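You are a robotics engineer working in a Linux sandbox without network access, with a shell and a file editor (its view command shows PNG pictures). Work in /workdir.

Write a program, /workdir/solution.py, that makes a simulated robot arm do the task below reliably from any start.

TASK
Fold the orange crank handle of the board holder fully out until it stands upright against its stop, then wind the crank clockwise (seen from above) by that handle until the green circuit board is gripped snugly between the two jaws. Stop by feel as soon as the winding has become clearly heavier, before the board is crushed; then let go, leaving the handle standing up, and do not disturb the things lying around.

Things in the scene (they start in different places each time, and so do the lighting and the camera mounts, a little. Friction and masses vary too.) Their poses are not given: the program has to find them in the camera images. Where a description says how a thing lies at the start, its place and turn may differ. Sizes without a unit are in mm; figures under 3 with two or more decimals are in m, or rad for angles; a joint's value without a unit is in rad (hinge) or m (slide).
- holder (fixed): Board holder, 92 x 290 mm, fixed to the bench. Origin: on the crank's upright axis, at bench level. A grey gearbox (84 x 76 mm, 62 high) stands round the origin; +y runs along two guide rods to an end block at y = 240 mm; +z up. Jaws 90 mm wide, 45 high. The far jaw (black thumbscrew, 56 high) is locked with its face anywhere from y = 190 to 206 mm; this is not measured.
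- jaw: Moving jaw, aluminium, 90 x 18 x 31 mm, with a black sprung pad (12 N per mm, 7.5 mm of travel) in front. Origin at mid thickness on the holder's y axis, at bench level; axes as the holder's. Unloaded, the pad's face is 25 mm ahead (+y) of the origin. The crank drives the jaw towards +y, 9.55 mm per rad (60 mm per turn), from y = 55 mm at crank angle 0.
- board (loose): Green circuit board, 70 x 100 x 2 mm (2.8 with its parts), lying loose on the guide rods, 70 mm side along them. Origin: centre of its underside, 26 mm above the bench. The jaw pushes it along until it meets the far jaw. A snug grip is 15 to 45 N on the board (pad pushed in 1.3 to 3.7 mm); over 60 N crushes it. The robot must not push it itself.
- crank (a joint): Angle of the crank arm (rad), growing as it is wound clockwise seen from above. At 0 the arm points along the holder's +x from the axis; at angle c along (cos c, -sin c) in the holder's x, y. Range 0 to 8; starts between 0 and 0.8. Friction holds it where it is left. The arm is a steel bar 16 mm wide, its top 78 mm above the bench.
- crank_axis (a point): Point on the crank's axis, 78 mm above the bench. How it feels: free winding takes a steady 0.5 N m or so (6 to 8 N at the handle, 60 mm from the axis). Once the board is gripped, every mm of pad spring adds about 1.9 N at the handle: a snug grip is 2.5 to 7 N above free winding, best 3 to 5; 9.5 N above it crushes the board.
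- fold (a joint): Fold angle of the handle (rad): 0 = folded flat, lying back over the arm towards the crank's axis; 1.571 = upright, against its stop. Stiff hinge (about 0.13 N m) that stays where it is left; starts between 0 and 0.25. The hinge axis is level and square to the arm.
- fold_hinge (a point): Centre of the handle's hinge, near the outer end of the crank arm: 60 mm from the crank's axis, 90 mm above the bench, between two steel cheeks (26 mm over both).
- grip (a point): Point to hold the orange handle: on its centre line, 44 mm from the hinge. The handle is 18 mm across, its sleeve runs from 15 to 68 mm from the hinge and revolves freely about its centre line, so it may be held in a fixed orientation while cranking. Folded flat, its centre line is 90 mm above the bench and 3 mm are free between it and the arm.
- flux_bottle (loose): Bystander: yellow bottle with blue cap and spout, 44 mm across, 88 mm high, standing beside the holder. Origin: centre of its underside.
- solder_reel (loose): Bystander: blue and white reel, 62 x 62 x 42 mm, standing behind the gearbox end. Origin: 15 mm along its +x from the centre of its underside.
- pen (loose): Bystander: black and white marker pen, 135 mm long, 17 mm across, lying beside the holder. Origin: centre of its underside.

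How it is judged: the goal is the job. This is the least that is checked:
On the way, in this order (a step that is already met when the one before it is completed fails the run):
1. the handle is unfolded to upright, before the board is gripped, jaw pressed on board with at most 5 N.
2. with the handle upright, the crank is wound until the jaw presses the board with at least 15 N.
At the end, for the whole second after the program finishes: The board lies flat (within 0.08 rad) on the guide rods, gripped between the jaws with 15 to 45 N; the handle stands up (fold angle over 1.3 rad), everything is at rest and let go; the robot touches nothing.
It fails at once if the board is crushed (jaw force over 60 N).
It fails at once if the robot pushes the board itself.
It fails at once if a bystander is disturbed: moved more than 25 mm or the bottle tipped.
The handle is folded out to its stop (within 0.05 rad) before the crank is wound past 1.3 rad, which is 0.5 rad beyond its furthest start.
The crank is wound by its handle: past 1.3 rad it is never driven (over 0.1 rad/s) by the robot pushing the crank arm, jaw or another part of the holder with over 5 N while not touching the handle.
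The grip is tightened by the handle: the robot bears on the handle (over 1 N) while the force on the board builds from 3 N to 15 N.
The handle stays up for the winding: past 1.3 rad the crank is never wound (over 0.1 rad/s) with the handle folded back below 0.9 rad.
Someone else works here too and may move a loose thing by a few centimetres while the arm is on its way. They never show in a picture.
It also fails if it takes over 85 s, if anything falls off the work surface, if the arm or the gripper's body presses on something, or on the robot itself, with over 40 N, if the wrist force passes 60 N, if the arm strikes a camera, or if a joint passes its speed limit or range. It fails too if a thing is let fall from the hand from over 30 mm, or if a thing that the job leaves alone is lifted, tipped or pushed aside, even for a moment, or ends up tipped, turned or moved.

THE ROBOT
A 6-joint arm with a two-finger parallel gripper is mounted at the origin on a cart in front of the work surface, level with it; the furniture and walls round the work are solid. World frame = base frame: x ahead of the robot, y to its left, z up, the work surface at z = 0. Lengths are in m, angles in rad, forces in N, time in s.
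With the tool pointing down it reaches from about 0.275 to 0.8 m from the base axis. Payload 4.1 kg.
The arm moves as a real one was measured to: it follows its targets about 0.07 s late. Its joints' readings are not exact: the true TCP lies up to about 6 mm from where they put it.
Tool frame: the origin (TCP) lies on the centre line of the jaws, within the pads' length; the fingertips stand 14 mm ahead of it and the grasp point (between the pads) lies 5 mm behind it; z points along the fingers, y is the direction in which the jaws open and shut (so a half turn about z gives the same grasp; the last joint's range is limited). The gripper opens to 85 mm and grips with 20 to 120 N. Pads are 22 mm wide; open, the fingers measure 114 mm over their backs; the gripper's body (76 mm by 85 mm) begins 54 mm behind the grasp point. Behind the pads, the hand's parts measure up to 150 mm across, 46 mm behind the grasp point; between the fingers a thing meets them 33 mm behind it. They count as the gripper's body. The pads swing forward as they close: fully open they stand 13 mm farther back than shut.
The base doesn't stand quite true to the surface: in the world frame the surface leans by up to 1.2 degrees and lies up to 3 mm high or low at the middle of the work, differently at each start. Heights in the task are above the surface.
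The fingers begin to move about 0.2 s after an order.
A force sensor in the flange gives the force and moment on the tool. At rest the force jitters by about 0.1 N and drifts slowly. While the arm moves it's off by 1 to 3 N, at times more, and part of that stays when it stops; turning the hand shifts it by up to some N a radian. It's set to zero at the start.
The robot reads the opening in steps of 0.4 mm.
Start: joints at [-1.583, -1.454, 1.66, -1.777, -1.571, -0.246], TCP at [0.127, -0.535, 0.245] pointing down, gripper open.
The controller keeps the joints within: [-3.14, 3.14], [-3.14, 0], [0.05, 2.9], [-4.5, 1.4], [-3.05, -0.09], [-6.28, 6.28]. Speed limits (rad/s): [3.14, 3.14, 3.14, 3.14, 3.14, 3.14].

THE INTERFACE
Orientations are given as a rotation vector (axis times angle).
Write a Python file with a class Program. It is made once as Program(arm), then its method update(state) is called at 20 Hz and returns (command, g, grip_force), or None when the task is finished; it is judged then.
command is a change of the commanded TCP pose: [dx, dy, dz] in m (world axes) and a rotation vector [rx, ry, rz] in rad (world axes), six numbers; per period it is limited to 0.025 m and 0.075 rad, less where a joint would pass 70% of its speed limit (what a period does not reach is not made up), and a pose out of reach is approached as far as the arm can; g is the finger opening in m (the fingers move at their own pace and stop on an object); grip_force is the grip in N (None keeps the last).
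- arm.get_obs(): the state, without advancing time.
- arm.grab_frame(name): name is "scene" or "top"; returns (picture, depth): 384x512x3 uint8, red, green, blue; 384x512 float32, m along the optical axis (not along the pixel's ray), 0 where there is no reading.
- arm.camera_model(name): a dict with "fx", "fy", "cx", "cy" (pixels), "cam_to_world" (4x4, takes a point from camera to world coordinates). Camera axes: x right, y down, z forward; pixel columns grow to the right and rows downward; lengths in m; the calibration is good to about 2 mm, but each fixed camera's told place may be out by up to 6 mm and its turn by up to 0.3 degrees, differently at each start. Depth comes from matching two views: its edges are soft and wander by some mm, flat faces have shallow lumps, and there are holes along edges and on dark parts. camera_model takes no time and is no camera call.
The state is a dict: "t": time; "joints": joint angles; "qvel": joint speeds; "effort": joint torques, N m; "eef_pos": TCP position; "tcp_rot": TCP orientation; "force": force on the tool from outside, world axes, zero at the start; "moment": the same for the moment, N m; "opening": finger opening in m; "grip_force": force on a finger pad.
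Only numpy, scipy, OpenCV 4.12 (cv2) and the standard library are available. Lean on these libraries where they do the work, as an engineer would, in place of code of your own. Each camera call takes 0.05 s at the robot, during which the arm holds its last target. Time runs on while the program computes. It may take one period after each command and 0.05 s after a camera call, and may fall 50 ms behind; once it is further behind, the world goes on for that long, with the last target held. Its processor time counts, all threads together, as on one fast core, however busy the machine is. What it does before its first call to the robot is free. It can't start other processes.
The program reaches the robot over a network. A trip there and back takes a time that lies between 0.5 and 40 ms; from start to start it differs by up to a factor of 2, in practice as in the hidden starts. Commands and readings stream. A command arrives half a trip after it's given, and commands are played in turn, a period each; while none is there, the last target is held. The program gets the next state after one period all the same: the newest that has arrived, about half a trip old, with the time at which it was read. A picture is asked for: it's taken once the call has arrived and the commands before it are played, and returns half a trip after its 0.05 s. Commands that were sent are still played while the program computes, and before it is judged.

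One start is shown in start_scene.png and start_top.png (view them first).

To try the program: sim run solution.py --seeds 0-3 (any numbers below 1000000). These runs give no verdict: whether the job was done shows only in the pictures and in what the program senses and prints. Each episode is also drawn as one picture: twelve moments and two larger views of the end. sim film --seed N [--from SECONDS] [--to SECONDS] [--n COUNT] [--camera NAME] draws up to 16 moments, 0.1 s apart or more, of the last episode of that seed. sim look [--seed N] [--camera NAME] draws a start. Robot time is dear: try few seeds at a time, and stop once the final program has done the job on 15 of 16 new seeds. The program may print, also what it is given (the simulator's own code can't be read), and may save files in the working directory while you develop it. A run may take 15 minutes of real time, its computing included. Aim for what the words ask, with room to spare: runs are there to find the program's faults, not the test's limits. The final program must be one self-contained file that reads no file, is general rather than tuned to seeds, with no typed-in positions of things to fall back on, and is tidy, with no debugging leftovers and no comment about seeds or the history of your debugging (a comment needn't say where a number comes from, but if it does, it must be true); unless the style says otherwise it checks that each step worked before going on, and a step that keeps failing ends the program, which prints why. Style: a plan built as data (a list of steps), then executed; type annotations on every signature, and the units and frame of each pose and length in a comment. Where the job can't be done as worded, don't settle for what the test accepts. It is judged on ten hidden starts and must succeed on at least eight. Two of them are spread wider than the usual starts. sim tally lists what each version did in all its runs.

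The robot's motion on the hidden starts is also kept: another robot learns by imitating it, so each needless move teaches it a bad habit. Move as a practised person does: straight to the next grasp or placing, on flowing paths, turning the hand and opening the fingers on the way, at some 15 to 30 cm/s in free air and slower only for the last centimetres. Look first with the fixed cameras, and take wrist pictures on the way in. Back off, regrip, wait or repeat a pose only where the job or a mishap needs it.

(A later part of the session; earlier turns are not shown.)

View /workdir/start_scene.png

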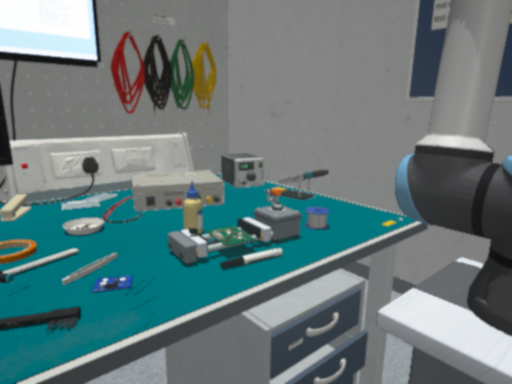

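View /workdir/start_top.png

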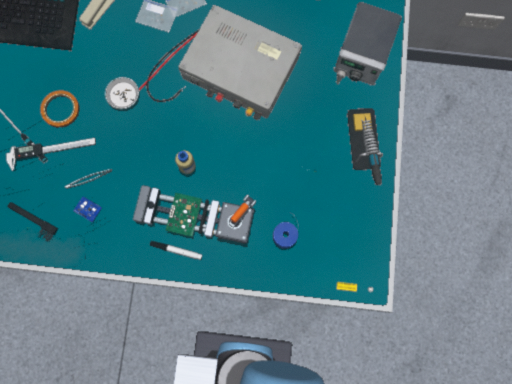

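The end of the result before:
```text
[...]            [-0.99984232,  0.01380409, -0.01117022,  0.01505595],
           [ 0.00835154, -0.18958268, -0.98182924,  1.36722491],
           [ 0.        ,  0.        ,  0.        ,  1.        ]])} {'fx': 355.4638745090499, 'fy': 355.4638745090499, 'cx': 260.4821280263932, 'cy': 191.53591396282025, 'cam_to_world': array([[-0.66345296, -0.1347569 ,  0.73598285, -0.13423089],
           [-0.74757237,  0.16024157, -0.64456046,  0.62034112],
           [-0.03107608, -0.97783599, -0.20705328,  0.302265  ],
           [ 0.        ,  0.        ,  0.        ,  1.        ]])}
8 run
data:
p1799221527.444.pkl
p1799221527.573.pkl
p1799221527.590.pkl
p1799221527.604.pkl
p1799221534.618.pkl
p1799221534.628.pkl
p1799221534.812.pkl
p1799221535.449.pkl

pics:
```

```bash
cd /workdir; cat > v1.py <<'E'
import pickle,glob,numpy as np,cv2
rows=[];r2=[]
for f in sorted(glob.glob('data/p*.pkl')):
    d=pickle.load(open(f,'rb'))
    print(f,d['top_m']['cam_to_world'][:3,3])
    rows.append(d['top'][0][0]); r2.append(d['scene'][0][0])
for n,r in(('a',rows),('b',r2)):
  cv2.imwrite(f'pics/{n}.png',np.vstack([np.hstack(r[:4]),np.hstack(r[4:8])])[...,::-1])
E
python3 v1.py; ls run
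```

View /workdir/pics/a.png

View /workdir/pics/b.png

```text
data/p1799221527.444.pkl [0.33857197 0.02984741 1.37516246]
data/p1799221527.573.pkl [0.29717728 0.00139983 1.39859624]
data/p1799221527.590.pkl [0.28972662 0.01238074 1.38760955]
data/p1799221527.604.pkl [0.31653122 0.02368708 1.37874626]
data/p1799221534.618.pkl [0.33412133 0.03138575 1.37372666]
data/p1799221534.628.pkl [0.2929609  0.00271668 1.39712644]
data/p1799221534.812.pkl [0.32020638 0.00313434 1.40486247]
data/p1799221535.449.pkl [0.30433137 0.01505595 1.36722491]
ls: cannot access 'run': No such file or directory
```

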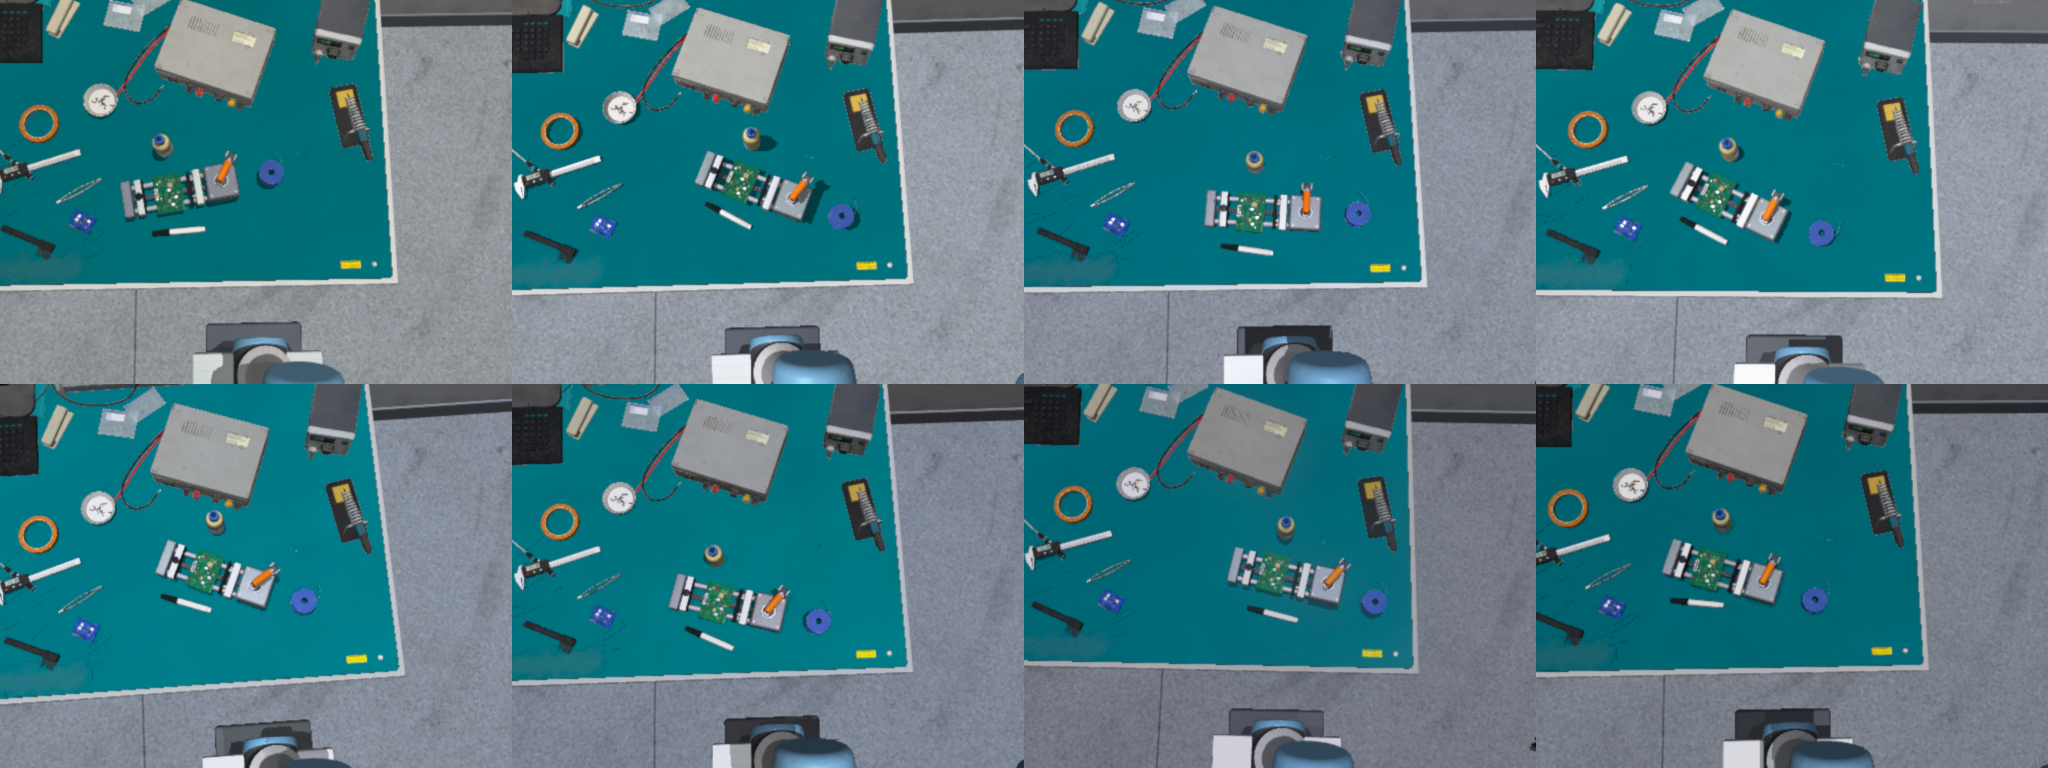

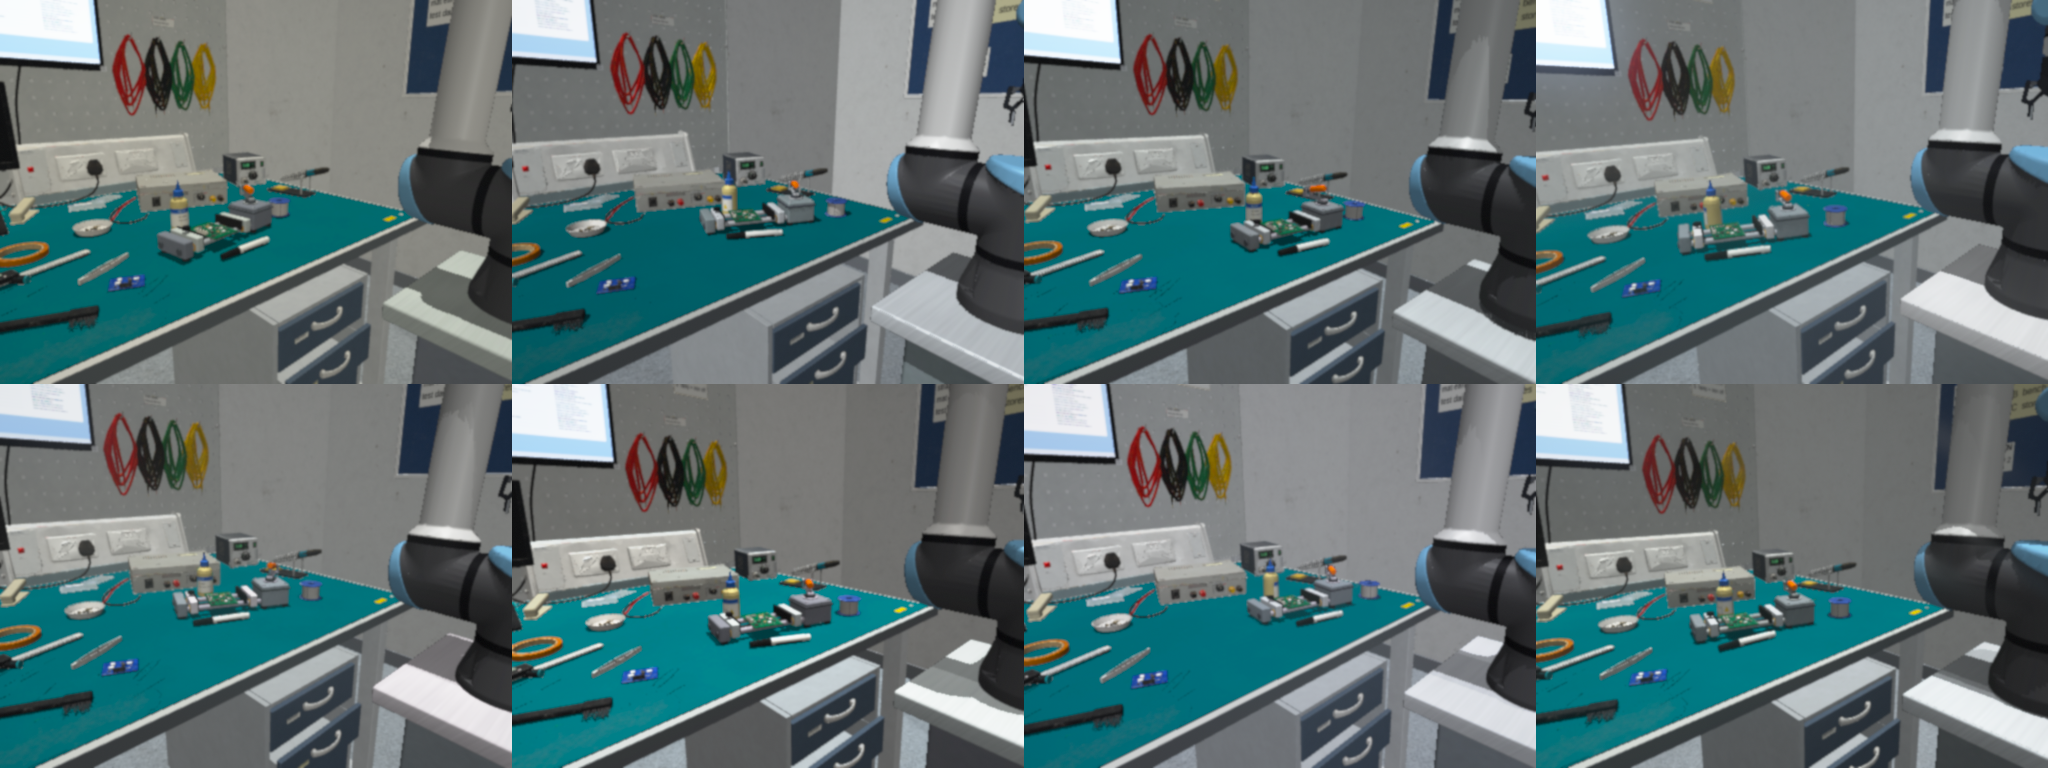

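```bash
cd /workdir; cat > v2.py <<'E'
import pickle,glob,numpy as np,cv2
def cloud(dep,m):
    v,u=np.mgrid[:384,:512]
    P=np.stack([(u-m['cx'])/m['fx']*dep,(v-m['cy'])/m['fy']*dep,dep],-1)
    T=m['cam_to_world'];return P@T[:3,:3].T+T[:3,3]
rows=[]
for f in sorted(glob.glob('data/p*.pkl'))[:4]:
    d=pickle.load(open(f,'rb'))
    im,dep=d['top'][0]; P=cloud(dep,d['top_m'])
    hsv=cv2.cvtColor(im,cv2.COLOR_RGB2HSV)
    o=(hsv[...,0]<18)&(hsv[...,1]>150)&(P[...,2]>.06)&(dep>0)
    v,u=np.median(np.argwhere(o),0).astype(int)
    print(np.median(P[o],0),o.sum(), np.std(dep-d['top'][1][1]), np.median(np.abs(dep-d['top'][1][1])), np.std(im.astype(float)-d['top'][1][0]))
    sl=np.s_[v-35:v+40,u-115:u+30]
    h=cv2.applyColorMap(np.clip(P[...,2]/.11*255,0,255).astype(np.uint8),cv2.COLORMAP_TURBO);h[dep==0]=0
    rows.append(cv2.resize(np.hstack([im[sl][...,::-1],h[sl]]),None,fx=6,fy=6,interpolation=cv2.INTER_NEAREST))
    print(im[v,u],hsv[v,u])
cv2.imwrite('pics/a.png',np.vstack(rows))
E
python3 v2.py; ls pics/run; sim look --seed 0 --camera foo
```

View /workdir/pics/a.png

```text
[0.58450023 0.08055378 0.09291413] 145 0.23325129 0.0040068626 1.3252309869102104
[242 129  25] [ 14 229 242]
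[ 0.54778529 -0.06683959  0.09792311] 136 0.23847772 0.0040363073 1.307569182293438
[245 131  19] [ 15 235 245]
[ 0.51580483 -0.05492244  0.10404809] 141 0.23786499 0.0040078163 1.3222879293064735
[241 121  18] [ 14 236 241]
[0.51821412 0.07247221 0.10148148] 142 0.23507667 0.003911257 1.2982237774573604
[246 138  28] [ 15 226 246]
ls: cannot access 'pics/run': No such file or directory
refused: cameras: scene, top
```

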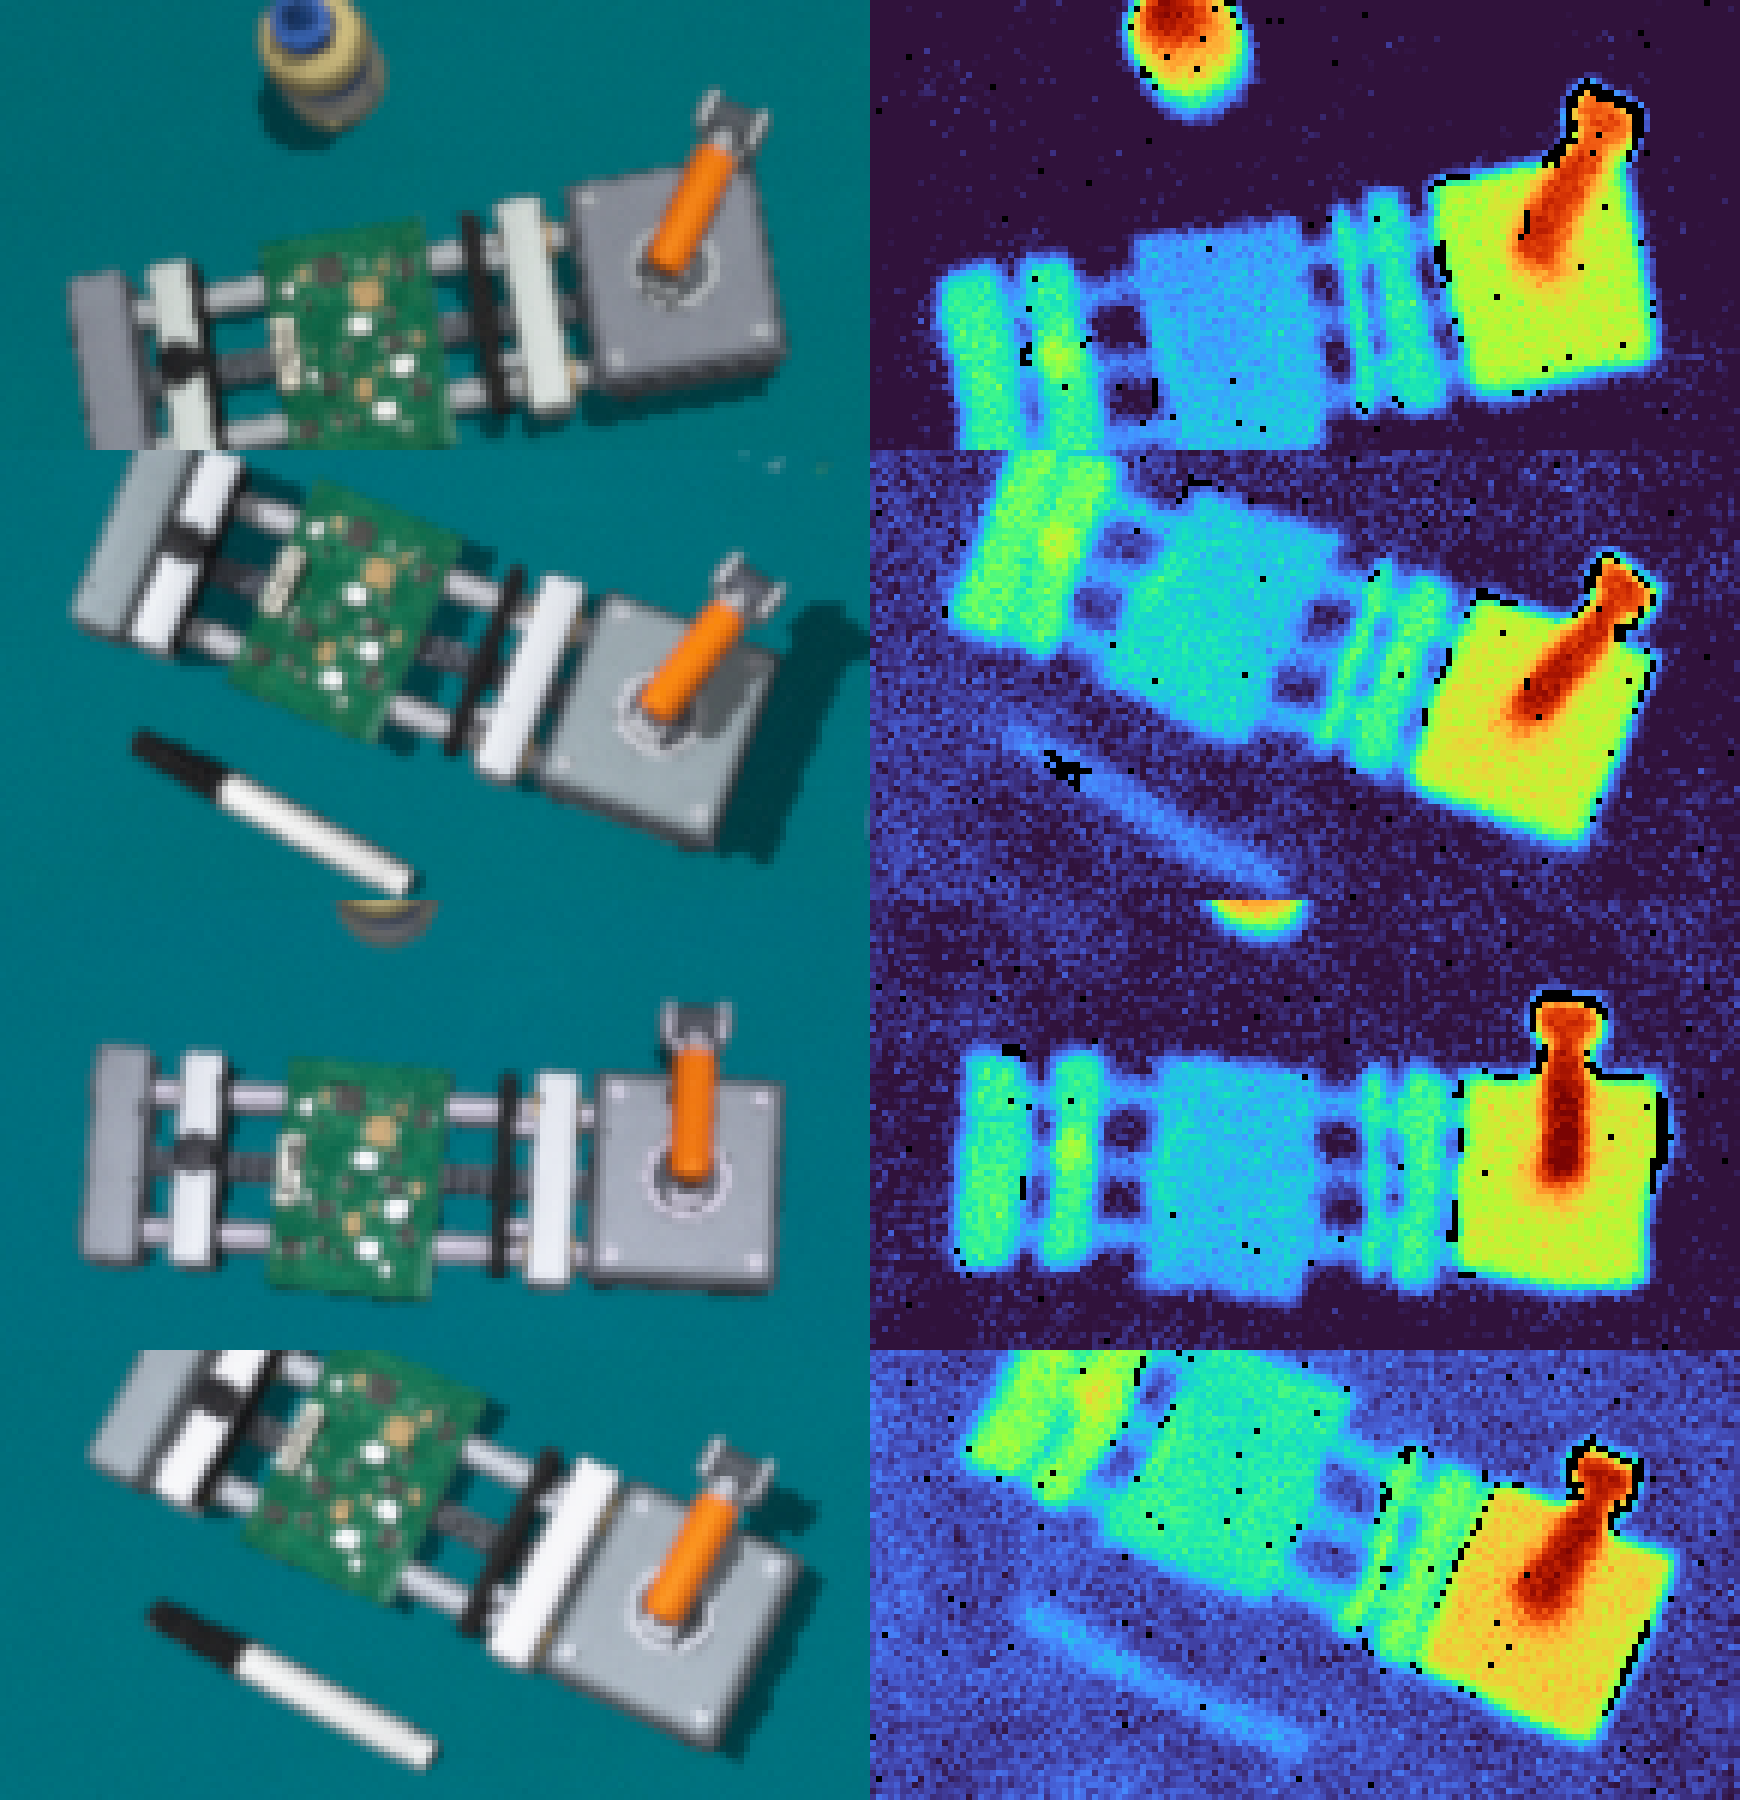

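```bash
cd /workdir; cat > vis.py <<'E'
import numpy as np, cv2
from scipy import optimize, special
class View:
    def __init__(s, frames, m):
        s.rgb=np.mean([f[0] for f in frames],0).astype(np.float32)
        D=np.array([f[1] for f in frames]); n=(D>0).sum(0)
        s.depth=D.sum(0)/np.maximum(n,1); s.valid=n>0; s.m=m
        T=m['cam_to_world']; s.R=T[:3,:3]; s.eye=T[:3,3]
        v,u=np.mgrid[:384,:512]
        s.rays=np.stack([(u-m['cx'])/m['fx'],(v-m['cy'])/m['fy'],np.ones(u.shape)],-1)@s.R.T
        s.P=s.eye+s.rays*s.depth[...,None]
        s.hsv=cv2.cvtColor(s.rgb/255,cv2.COLOR_RGB2HSV)
    def proj(s,P):
        c=(P-s.eye)@s.R
        return np.stack([c[...,0]/c[...,2]*s.m['fx']+s.m['cx'],c[...,1]/c[...,2]*s.m['fy']+s.m['cy']],-1).astype(np.float32)
def plane(v,near=None):
    h,sa,va=np.moveaxis(v.hsv,-1,0)
    m=(h>165)&(h<200)&(sa>.7)&v.valid&(abs(v.P[...,2])<.04)
    m=cv2.erode(m.astype(np.uint8),np.ones((5,5)))>0
    P=v.P[m]
    if near is not None: P=P[np.hypot(*(P[:,:2]-near[:2]).T)<.3]
    A=np.c_[P[:,:2],np.ones(len(P))]
    k=np.linalg.lstsq(A,P[:,2],rcond=None)[0]
    return k
if __name__=='__main__':
  import pickle,glob
  rows=[]
  for f in sorted(glob.glob('data/p*.pkl')):
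    d=pickle.load(open(f,'rb')); v=View(d['top'],d['top_m']); s=View(d['scene'],d['scene_m'])
    out=[]
    for w in (v,s):
        k=plane(w,np.array([.52,.05])); H=w.P[...,2]-w.P[...,:2]@k[:2]-k[2]
        h,sa,va=np.moveaxis(w.hsv,-1,0)
        o=(h>15)&(h<38)&(sa>.7)&(va>.4)&(H>.07)&(H<.13)&w.valid&(np.hypot(w.P[...,0]-.52,w.P[...,1])<.2)
        out+=[np.degrees(k[:2]).round(2),round(1e3*k@[.52,.05,1],1) if 0 else round(1e3*(k@[.52,.05,1]),1),(np.median(w.P[o],0)*1e3).round(1),o.sum()]
        if w is v: c=np.median(w.P[o],0); k0=k;H0=H
    print(*out)
    G=v.valid&(abs(H0-.062)<.008)&(np.hypot(*np.moveaxis(v.P[...,:2]-c[:2],-1,0))<.08)
    B=v.valid&(abs(H0-.045)<.008)&(abs(np.hypot(*np.moveaxis(v.P[...,:2]-c[:2],-1,0))-.23)<.04)&(v.hsv[...,1]<.25)&(v.P[...,0]<.7)
    r=cv2.minAreaRect(v.P[G][:,:2].astype(np.float32)); g=np.array(r[0]); b=np.median(v.P[B][:,:2],0)
    y=(b-g)/np.linalg.norm(b-g); x=np.array([y[1],-y[0]])
    X,Y=np.meshgrid(np.arange(80,-60,-.333)*1e-3,np.arange(-60,270,.333)*1e-3,indexing='ij')
    xy=g+X[...,None]*x+Y[...,None]*y
    uv=v.proj(np.dstack([xy,xy@k0[:2]+k0[2]+.05]))
    rows.append(cv2.remap(v.rgb,uv,None,cv2.INTER_CUBIC).clip(0,255).astype(np.uint8))
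  cv2.imwrite('pics/a.png',np.hstack([np.vstack(rows[:4]),np.vstack(rows[4:])])[...,::-1])
E
python3 vis.py
```

View /workdir/pics/a.png

```text
[-1.09  0.17] -2.7 [584.4  80.3  94.1] 132 [-0.99  0.17] -4.6 [584.5  80.8  90.6] 50
[0.34 1.  ] 2.6 [546.6 -66.5  99.3] 124 [0.26 1.08] -6.7 [529.6 -52.1  89.6] 28
[1.05 0.12] 0.4 [515.5 -54.6 105. ] 127 [1.26 0.09] -2.1 [515.5 -44.6  97.2] 60
[-0.06  0.67] 7.2 [519.   73.4 102.5] 132 [-0.26  0.79] 1.5 [505.   77.2  97. ] 53
[-0.85 -0.2 ] -3.1 [560.3 -12.8  99.5] 118 [-0.81 -0.22] 4.8 [5.565e+02 2.000e-01 1.076e+02] 28
[-0.12  1.  ] -2.1 [483.4  -6.   93.2] 123 [-0.16  0.89] 0.4 [480.7   7.9  96.6] 45
[-0.59  0.07] 9.8 [ 542.5 -132.1  104.7] 103 [-0.66  0.21] 6.5 [ 541.6 -121.8   99.7] 34
[0.78 1.04] 0.1 [546.8  44.7  96.1] 139 [0.39 1.04] -2.0 [531.   53.1  93.2] 50
```

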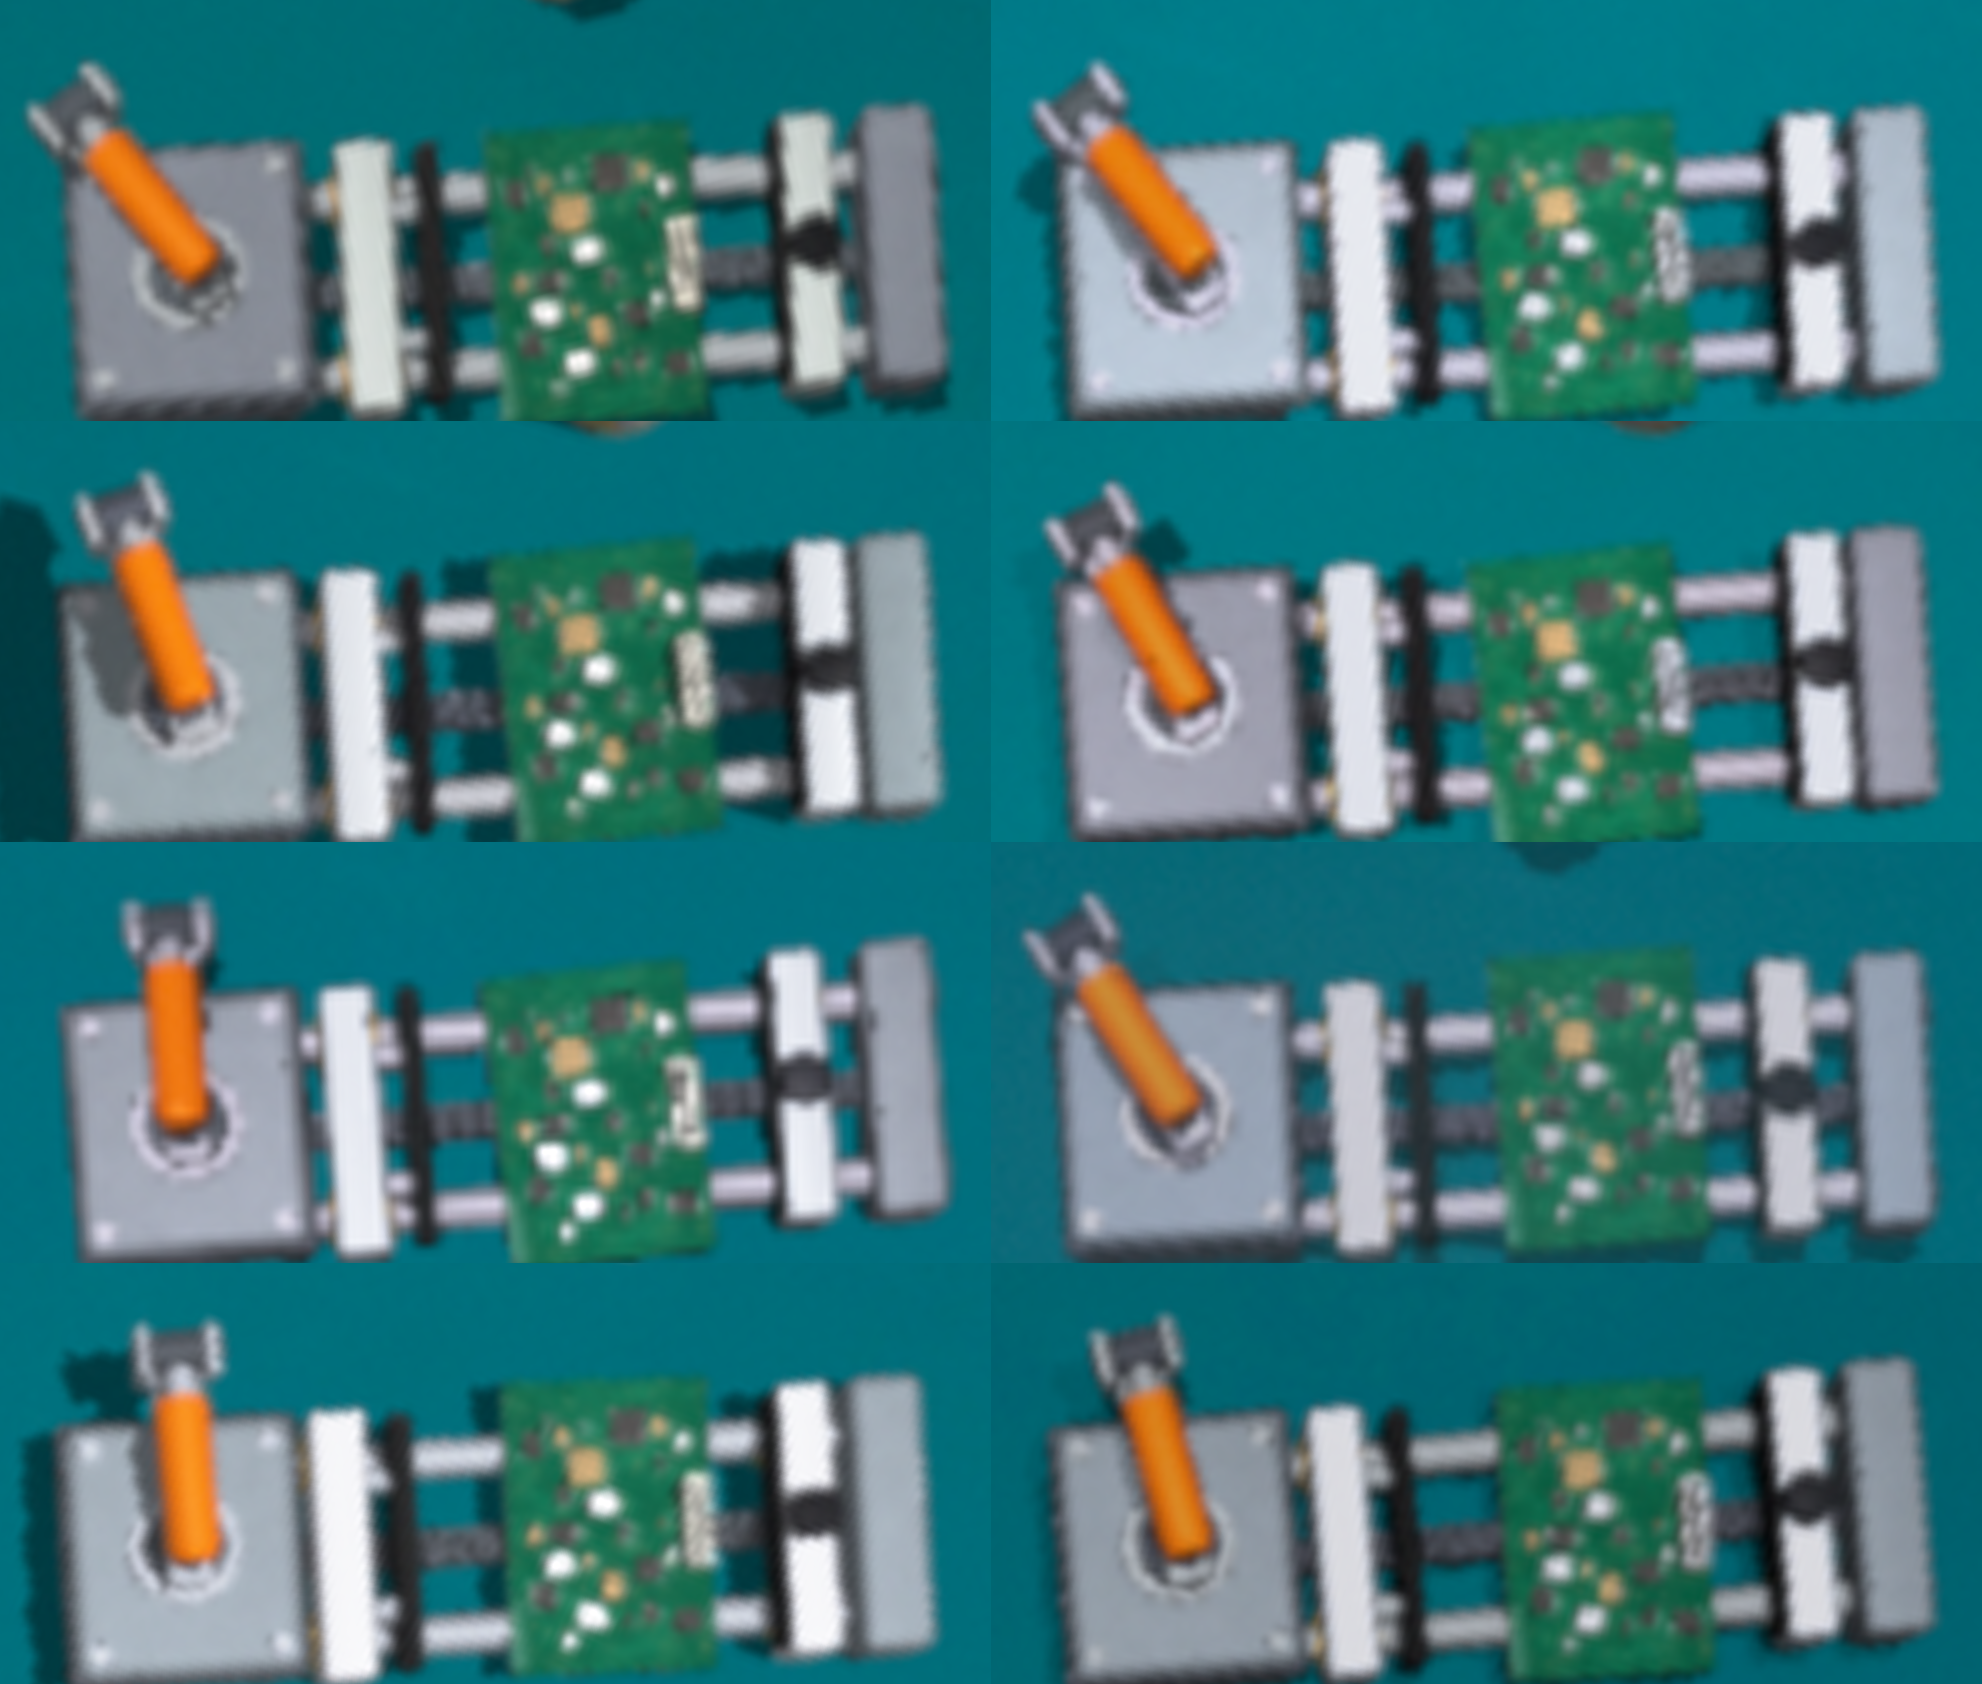

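```bash
cd /workdir; cat > part_vision.py <<'E'
"""Fold out the board holder's crank handle and wind it until the board is snug.

Units are m, rad, N and s throughout. Frames:
  world   the robot's base frame.
  bench   the world frame leaned so that the bench top is its plane z = 0.
  holder  origin on the crank's axis at bench level, +y along the guide rods, +z up.
"""
from __future__ import annotations

from collections import deque
from dataclasses import dataclass
from typing import Any, Callable, Iterator

import cv2
import numpy as np
from scipy import ndimage, optimize, special
from scipy.spatial.transform import Rotation

Array = np.ndarray

# The holder (m; heights above the bench, y in the holder frame).
CRANK_RADIUS = 0.060
HINGE_HEIGHT = 0.090
HANDLE_WIDTH = 0.018
SLEEVE_MIDDLE = 0.0415       # from the hinge, along the handle
JAW_HEIGHT = 0.045
JAW_START = 0.055            # y of the moving jaw at crank angle 0
JAW_LEAD = 0.00955           # m of jaw travel per rad of crank
PAD_AHEAD = 0.025            # from the moving jaw's middle to its pad's face
BOARD_LENGTH = 0.070
FAR_FACE_RANGE = (0.190, 0.206)
FAR_BAR_BEHIND = 0.012       # from the far jaw's face to the middle of its bright bar


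class StepFailed(Exception):
    """A step did not work; the message says why."""


def unit(v: Array) -> Array:
    return v / np.linalg.norm(v)


def heading(yaw: float) -> Array:
    """Level unit vector at `yaw` (rad, anticlockwise from +x)."""
    return np.array([np.cos(yaw), np.sin(yaw), 0.0])


def wrap(angle: float) -> float:
    return (angle + np.pi) % (2 * np.pi) - np.pi


# ---------------------------------------------------------------- seeing

@dataclass
class Holder:
    """What the top camera tells of the holder."""
    lean: Array          # 3x3, turns bench axes into world axes
    origin: Array        # m, world: the crank's axis at bench level
    yaw: float           # rad, bench: heading of the holder's +x
    crank: float         # rad, crank angle
    fold: float          # rad, fold angle
    far_face: float      # m, holder y of the far jaw's face


class TopView:
    """Averaged pictures of the top camera, with a point for each pixel in the bench frame."""

    def __init__(self, frames: list[tuple[Array, Array]], model: dict[str, Any]) -> None:
        self.model = model
        self.rgb = np.mean([rgb for rgb, _ in frames], axis=0, dtype=np.float32)
        self.hue, self.sat, self.val = cv2.split(cv2.cvtColor(self.rgb / 255, cv2.COLOR_RGB2HSV))
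        depths = np.array([depth for _, depth in frames])
        readings = (depths > 0).sum(axis=0)
        self.valid = readings > 0
        depth = depths.sum(axis=0) / np.maximum(readings, 1)
        row, col = np.indices(depth.shape)
        rays = np.dstack([(col - model["cx"]) / model["fx"], (row - model["cy"]) / model["fy"],
                          np.ones(depth.shape)])
        pose = np.asarray(model["cam_to_world"])
        world = pose[:3, 3] + (rays * depth[..., None]) @ pose[:3, :3].T

        mat = (abs(self.hue - 183) < 20) & (self.sat > 0.6) & self.valid & (abs(world[..., 2]) < 0.04)
        on_mat = world[cv2.erode(mat.astype(np.uint8), np.ones((5, 5), np.uint8)) > 0][::5]
        if len(on_mat) < 500:
            raise StepFailed("the bench mat is not in view")
        middle = on_mat.mean(axis=0)
        normal = np.linalg.eigh(np.cov(on_mat.T))[1][:, 0]
        self.lean = Rotation.align_vectors([normal * np.sign(normal[2])], [[0, 0, 1]])[0].as_matrix()
        self.shift = self.lean[:, 2] * (middle @ self.lean[:, 2])   # m, world: bench frame's origin
        self.axes = self.lean.T @ pose[:3, :3]                      # camera axes, bench frame
        self.eye = (pose[:3, 3] - self.shift) @ self.lean           # m, bench
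        self.points = (world - self.shift) @ self.lean              # m, bench

    def at_height(self, pixel: Array, height: float) -> Array:
        """Point (m, bench) at `height` that is seen at `pixel` (column, row)."""
        m = self.model
        ray = self.axes @ [(pixel[0] - m["cx"]) / m["fx"], (pixel[1] - m["cy"]) / m["fy"], 1.0]
        return self.eye + ray * (height - self.eye[2]) / ray[2]

    def brightness(self, points: Array) -> Array:
        """Grey level seen at `points` (m, bench; rows x columns x 3)."""
        m, p = self.model, (points - self.eye) @ self.axes
        pixels = p[..., :2] / p[..., 2:] * [m["fx"], m["fy"]] + [m["cx"], m["cy"]]
        return cv2.remap(self.rgb, pixels.astype(np.float32), None, cv2.INTER_CUBIC).min(axis=2)


def find_sleeve(view: TopView) -> Array:
    """Pixel mask of the handle's sleeve: the largest orange patch at the handle's height."""
    orange = (abs(view.hue - 27) < 13) & (view.sat > 0.6) & (view.val > 0.3)
    raised = view.valid & (abs(view.points[..., 2] - 0.10) < 0.025)
    labels, count = ndimage.label(orange)
    votes = np.bincount(labels[orange & raised], minlength=count + 1)
    if votes.max() < 50:
        raise StepFailed("the orange handle is not in view")
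    return labels == votes.argmax()


def fit_body(view: TopView, sleeve: Array) -> tuple[Array, float]:
    """Crank axis (m, bench) and yaw (rad) that match the holder's blocks to the depth picture.

    `sleeve` is the middle of the handle's sleeve (m, bench).
    """
    points = view.points[view.valid]
    points = points[np.linalg.norm(points[:, :2] - sleeve[:2], axis=1) < 0.32]
    reach = np.linalg.norm(points[:, :2] - sleeve[:2], axis=1)
    lid = points[(reach < 0.08) & (abs(points[:, 2] - 0.062) < 0.007), :2]
    if len(lid) < 200:
        raise StepFailed("no gearbox is seen under the handle")
    centre = np.array(cv2.minAreaRect(lid.astype(np.float32))[0])

    def local(pose: Array, p: Array) -> tuple[Array, Array]:
        offset, (c, s, _) = p[:, :2] - pose[:2], heading(pose[2])
        return offset @ [c, s], offset @ [-s, c]

    def support(yaw: float) -> int:
        x, y = local(np.array([*centre, yaw]), jaw_high)
        return np.sum((abs(x) < 0.046) & ((abs(y - 0.06) < 0.015) | (abs(y - 0.226) < 0.026)))

    jaw_high = points[abs(points[:, 2] - JAW_HEIGHT) < 0.008]
    pose = np.array([*centre, max(np.arange(-np.pi, np.pi, 0.03), key=support)])
    x, y = local(pose, points)
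    used = (abs(x) < 0.06) & ((abs(y + 0.01) < 0.045) | (abs(y - 0.25) < 0.017)) & (points[:, 2] < 0.072)
    points = points[used]

    def misfit(pose: Array) -> Array:
        x, y = local(pose, points)

        def block(half_x: float, mid_y: float, half_y: float) -> Array:
            return (special.expit((half_x - abs(x)) / 0.0015)
                    * special.expit((half_y - abs(y - mid_y)) / 0.0015))

        return 0.062 * block(0.042, 0.0, 0.038) + 0.046 * block(0.046, 0.236, 0.016) - points[:, 2]

    fit = optimize.least_squares(misfit, pose, loss="soft_l1", f_scale=0.004,
                                 x_scale=[1, 1, 5], xtol=1e-4, max_nfev=20)
    if np.median(abs(fit.fun)) > 0.008:
        raise StepFailed("what stands under the handle is not shaped like the holder")
    return np.array([*fit.x[:2], 0.0]), fit.x[2]


def find_bar(view: TopView, axis: Array, yaw: float, span: tuple[float, float]) -> float:
    """Holder y (m), within `span`, of the middle of a jaw's bright top."""
    step = 0.00025
    ys = np.arange(span[0] - 0.015, span[1] + 0.015, step)
    xs = np.r_[-0.041:-0.036:0.001, -0.021:-0.012:0.001, 0.013:0.022:0.001, 0.037:0.042:0.001]
    grid = (axis + [0, 0, JAW_HEIGHT] + xs[:, None, None] * heading(yaw)
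            + ys[None, :, None] * heading(yaw + np.pi / 2))
    profile = view.brightness(grid).mean(axis=0)
    rise = np.gradient(ndimage.gaussian_filter1d(profile, 4))
    half = round(0.009 / step)
    score = np.roll(rise, half) - np.roll(rise, -half)
    inside = (ys >= span[0]) & (ys <= span[1])
    return ys[inside][score[inside].argmax()]


def find_holder(view: TopView) -> Holder:
    mask = find_sleeve(view)
    core = ndimage.binary_erosion(mask, iterations=2) & view.valid
    height = np.median(view.points[core][:, 2]) - 0.0075     # of the centre line; the top is rounded
    fold = float(np.arcsin(np.clip((height - HINGE_HEIGHT) / SLEEVE_MIDDLE, 0.0, 0.3)))
    height = HINGE_HEIGHT + SLEEVE_MIDDLE * np.sin(fold)

    redness = view.rgb[..., 0] - view.rgb[..., 2]
    weight = np.clip(redness / np.median(redness[mask]), 0, 1) * ndimage.binary_dilation(mask, iterations=2)
    pixels = np.argwhere(weight > 0)[:, ::-1]
    middle = np.average(pixels, axis=0, weights=weight[weight > 0])
    along = 8 * np.linalg.eigh(np.cov(pixels.T, aweights=weight[weight > 0]))[1][:, 1]
    sleeve = view.at_height(middle, height)
    axis, yaw = fit_body(view, sleeve)
    if (view.at_height(middle + along, height) - sleeve) @ (sleeve - axis) < 0:
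        along = -along
    rise = np.linalg.norm(view.at_height(middle + along, height) - sleeve) * np.tan(fold)
    outward = view.at_height(middle + along, height - rise) - view.at_height(middle - along, height + rise)
    crank = wrap(yaw - np.arctan2(outward[1], outward[0]))
    if not -0.2 < crank < 1.1:
        raise StepFailed(f"the crank seems to stand at {crank:.2f} rad, which is no starting angle")

    far_bar = find_bar(view, axis, yaw, (FAR_FACE_RANGE[0] + FAR_BAR_BEHIND - 0.004,
                                         FAR_FACE_RANGE[1] + FAR_BAR_BEHIND + 0.004))
    near_bar = find_bar(view, axis, yaw, (JAW_START - 0.004, JAW_START + 0.012))
    far_face = JAW_START + JAW_LEAD * crank + far_bar - near_bar - FAR_BAR_BEHIND
    axis_by_handle = sleeve - (CRANK_RADIUS - SLEEVE_MIDDLE * np.cos(fold)) * heading(yaw - crank)
    global DBG; DBG=dict(near=1e3*(near_bar-JAW_START-JAW_LEAD*crank),far=1e3*far_bar,rad=1e3*(axis_by_handle-axis)@heading(yaw-crank),tan=1e3*(axis_by_handle-axis)@heading(yaw-crank+np.pi/2),h=1e3*np.median(view.points[core][:, 2]))
    origin = view.shift + view.lean @ (axis_by_handle * [1, 1, 0])
    return Holder(view.lean, origin, yaw, crank, fold, far_face)
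E
cat > t1.py <<'E'
import pickle,glob,time,numpy as np, part_vision as V
for f in sorted(glob.glob('data/p*.pkl')):
    d=pickle.load(open(f,'rb'))
    for fr in (d['top'],d['top'][:1]):
      t=time.process_time();h=V.find_holder(V.TopView(fr,d['top_m']));t=time.process_time()-t
      print((h.origin*1e3).round(1),np.round([h.yaw,h.crank,h.fold,h.far_face*1e3,t],3),{k:round(float(v),1) for k,v in V.DBG.items()})
E
OMP_NUM_THREADS=1 python3 t1.py
```

```text
[567.3  89.2  -3.5] [1.52000e-01 5.97000e-01 5.00000e-02 1.97204e+02 6.10000e-02] {'near': 1.5, 'far': 210.8, 'rad': 2.0, 'tan': 3.6, 'h': 99.6}
[567.6  89.3  -3.5] [1.61000e-01 6.09000e-01 3.10000e-02 1.97062e+02 4.20000e-02] {'near': 1.4, 'far': 210.5, 'rad': 0.9, 'tan': 2.7, 'h': 98.8}
[534.4 -53.4   1. ] [-3.9100e-01  2.8400e-01  9.5000e-02  2.0296e+02  4.5000e-02] {'near': 2.0, 'far': 217.0, 'rad': -0.3, 'tan': 2.5, 'h': 101.5}
[534.8 -53.5   1.1] [-3.97000e-01  2.79000e-01  5.90000e-02  2.02918e+02  4.10000e-02] {'near': 2.1, 'far': 217.0, 'rad': 0.6, 'tan': 2.7, 'h': 99.9}
[ 4.983e+02 -5.370e+01 -2.000e-01] [-6.80000e-02  1.00000e-02  2.57000e-01  1.93842e+02  4.20000e-02] {'near': 2.4, 'far': 208.3, 'rad': -0.1, 'tan': 2.9, 'h': 108.1}
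[ 4.982e+02 -5.370e+01 -4.000e-01] [-6.80000e-02  1.00000e-02  2.64000e-01  1.93844e+02  4.00000e-02] {'near': 2.2, 'far': 208.0, 'rad': -0.6, 'tan': 2.5, 'h': 108.3}
[503.5  82.6   7.7] [-4.47000e-01  2.50000e-02  0.00000e+00  1.99492e+02  4.20000e-02] {'near': 0.8, 'far': 212.3, 'rad': -1.0, 'tan': 1.7, 'h': 97.3}
[503.5  82.5   7.5] [-4.47000e-01  2.60000e-02  0.00000e+00  1.99502e+02  4.10000e-02] {'near': 1.5, 'far': 213.0, 'rad': -1.9, 'tan': 2.4, 'h': 96.5}
[549.5   1.9  -3.5] [-4.04000e-01  5.76000e-01  1.75000e-01  2.00004e+02  4.30000e-02] {'near': 1.7, 'far': 213.8, 'rad': -1.0, 'tan': 1.6, 'h': 104.7}
[548.9   2.1  -3.4] [-4.05000e-01  5.70000e-01  2.12000e-01  2.00191e+02  4.00000e-02] {'near': 1.6, 'far': 213.8, 'rad': -1.9, 'tan': 0.9, 'h': 106.3}
[471.3   7.   -2.7] [-2.70000e-01  4.53000e-01  0.00000e+00  2.02825e+02  4.60000e-02] {'near': 1.7, 'far': 216.5, 'rad': -0.2, 'tan': 2.8, 'h': 96.7}
[471.3   7.   -2.7] [-2.70000e-01  4.52000e-01  4.00000e-03  2.02821e+02  4.20000e-02] {'near': 1.2, 'far': 216.0, 'rad': -0.4, 'tan': 2.2, 'h': 97.7}
[ 529.4 -121.6    9.3] [-1.99000e-01  5.14000e-01  0.00000e+00  1.91661e+02  4.30000e-02] {'near': 2.6, 'far': 206.3, 'rad': -1.9, 'tan': 2.0, 'h': 96.8}
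[ 529.4 -121.6    9.5] [-1.96000e-01  5.18000e-01  0.00000e+00  1.91698e+02  4.20000e-02] {'near': 2.3, 'far': 206.0, 'rad': -2.1, 'tan': 1.6, 'h': 97.0}
[5.334e+02 5.590e+01 3.000e-01] [-3.0700e-01  1.7600e-01  1.0000e-02  1.9943e+02  4.5000e-02] {'near': -0.4, 'far': 211.0, 'rad': 1.3, 'tan': 0.8, 'h': 97.9}
[5.334e+02 5.590e+01 3.000e-01] [-3.03000e-01  1.80000e-01  6.00000e-03  1.99219e+02  4.10000e-02] {'near': 0.3, 'far': 211.5, 'rad': 1.4, 'tan': 1.4, 'h': 97.7}
```

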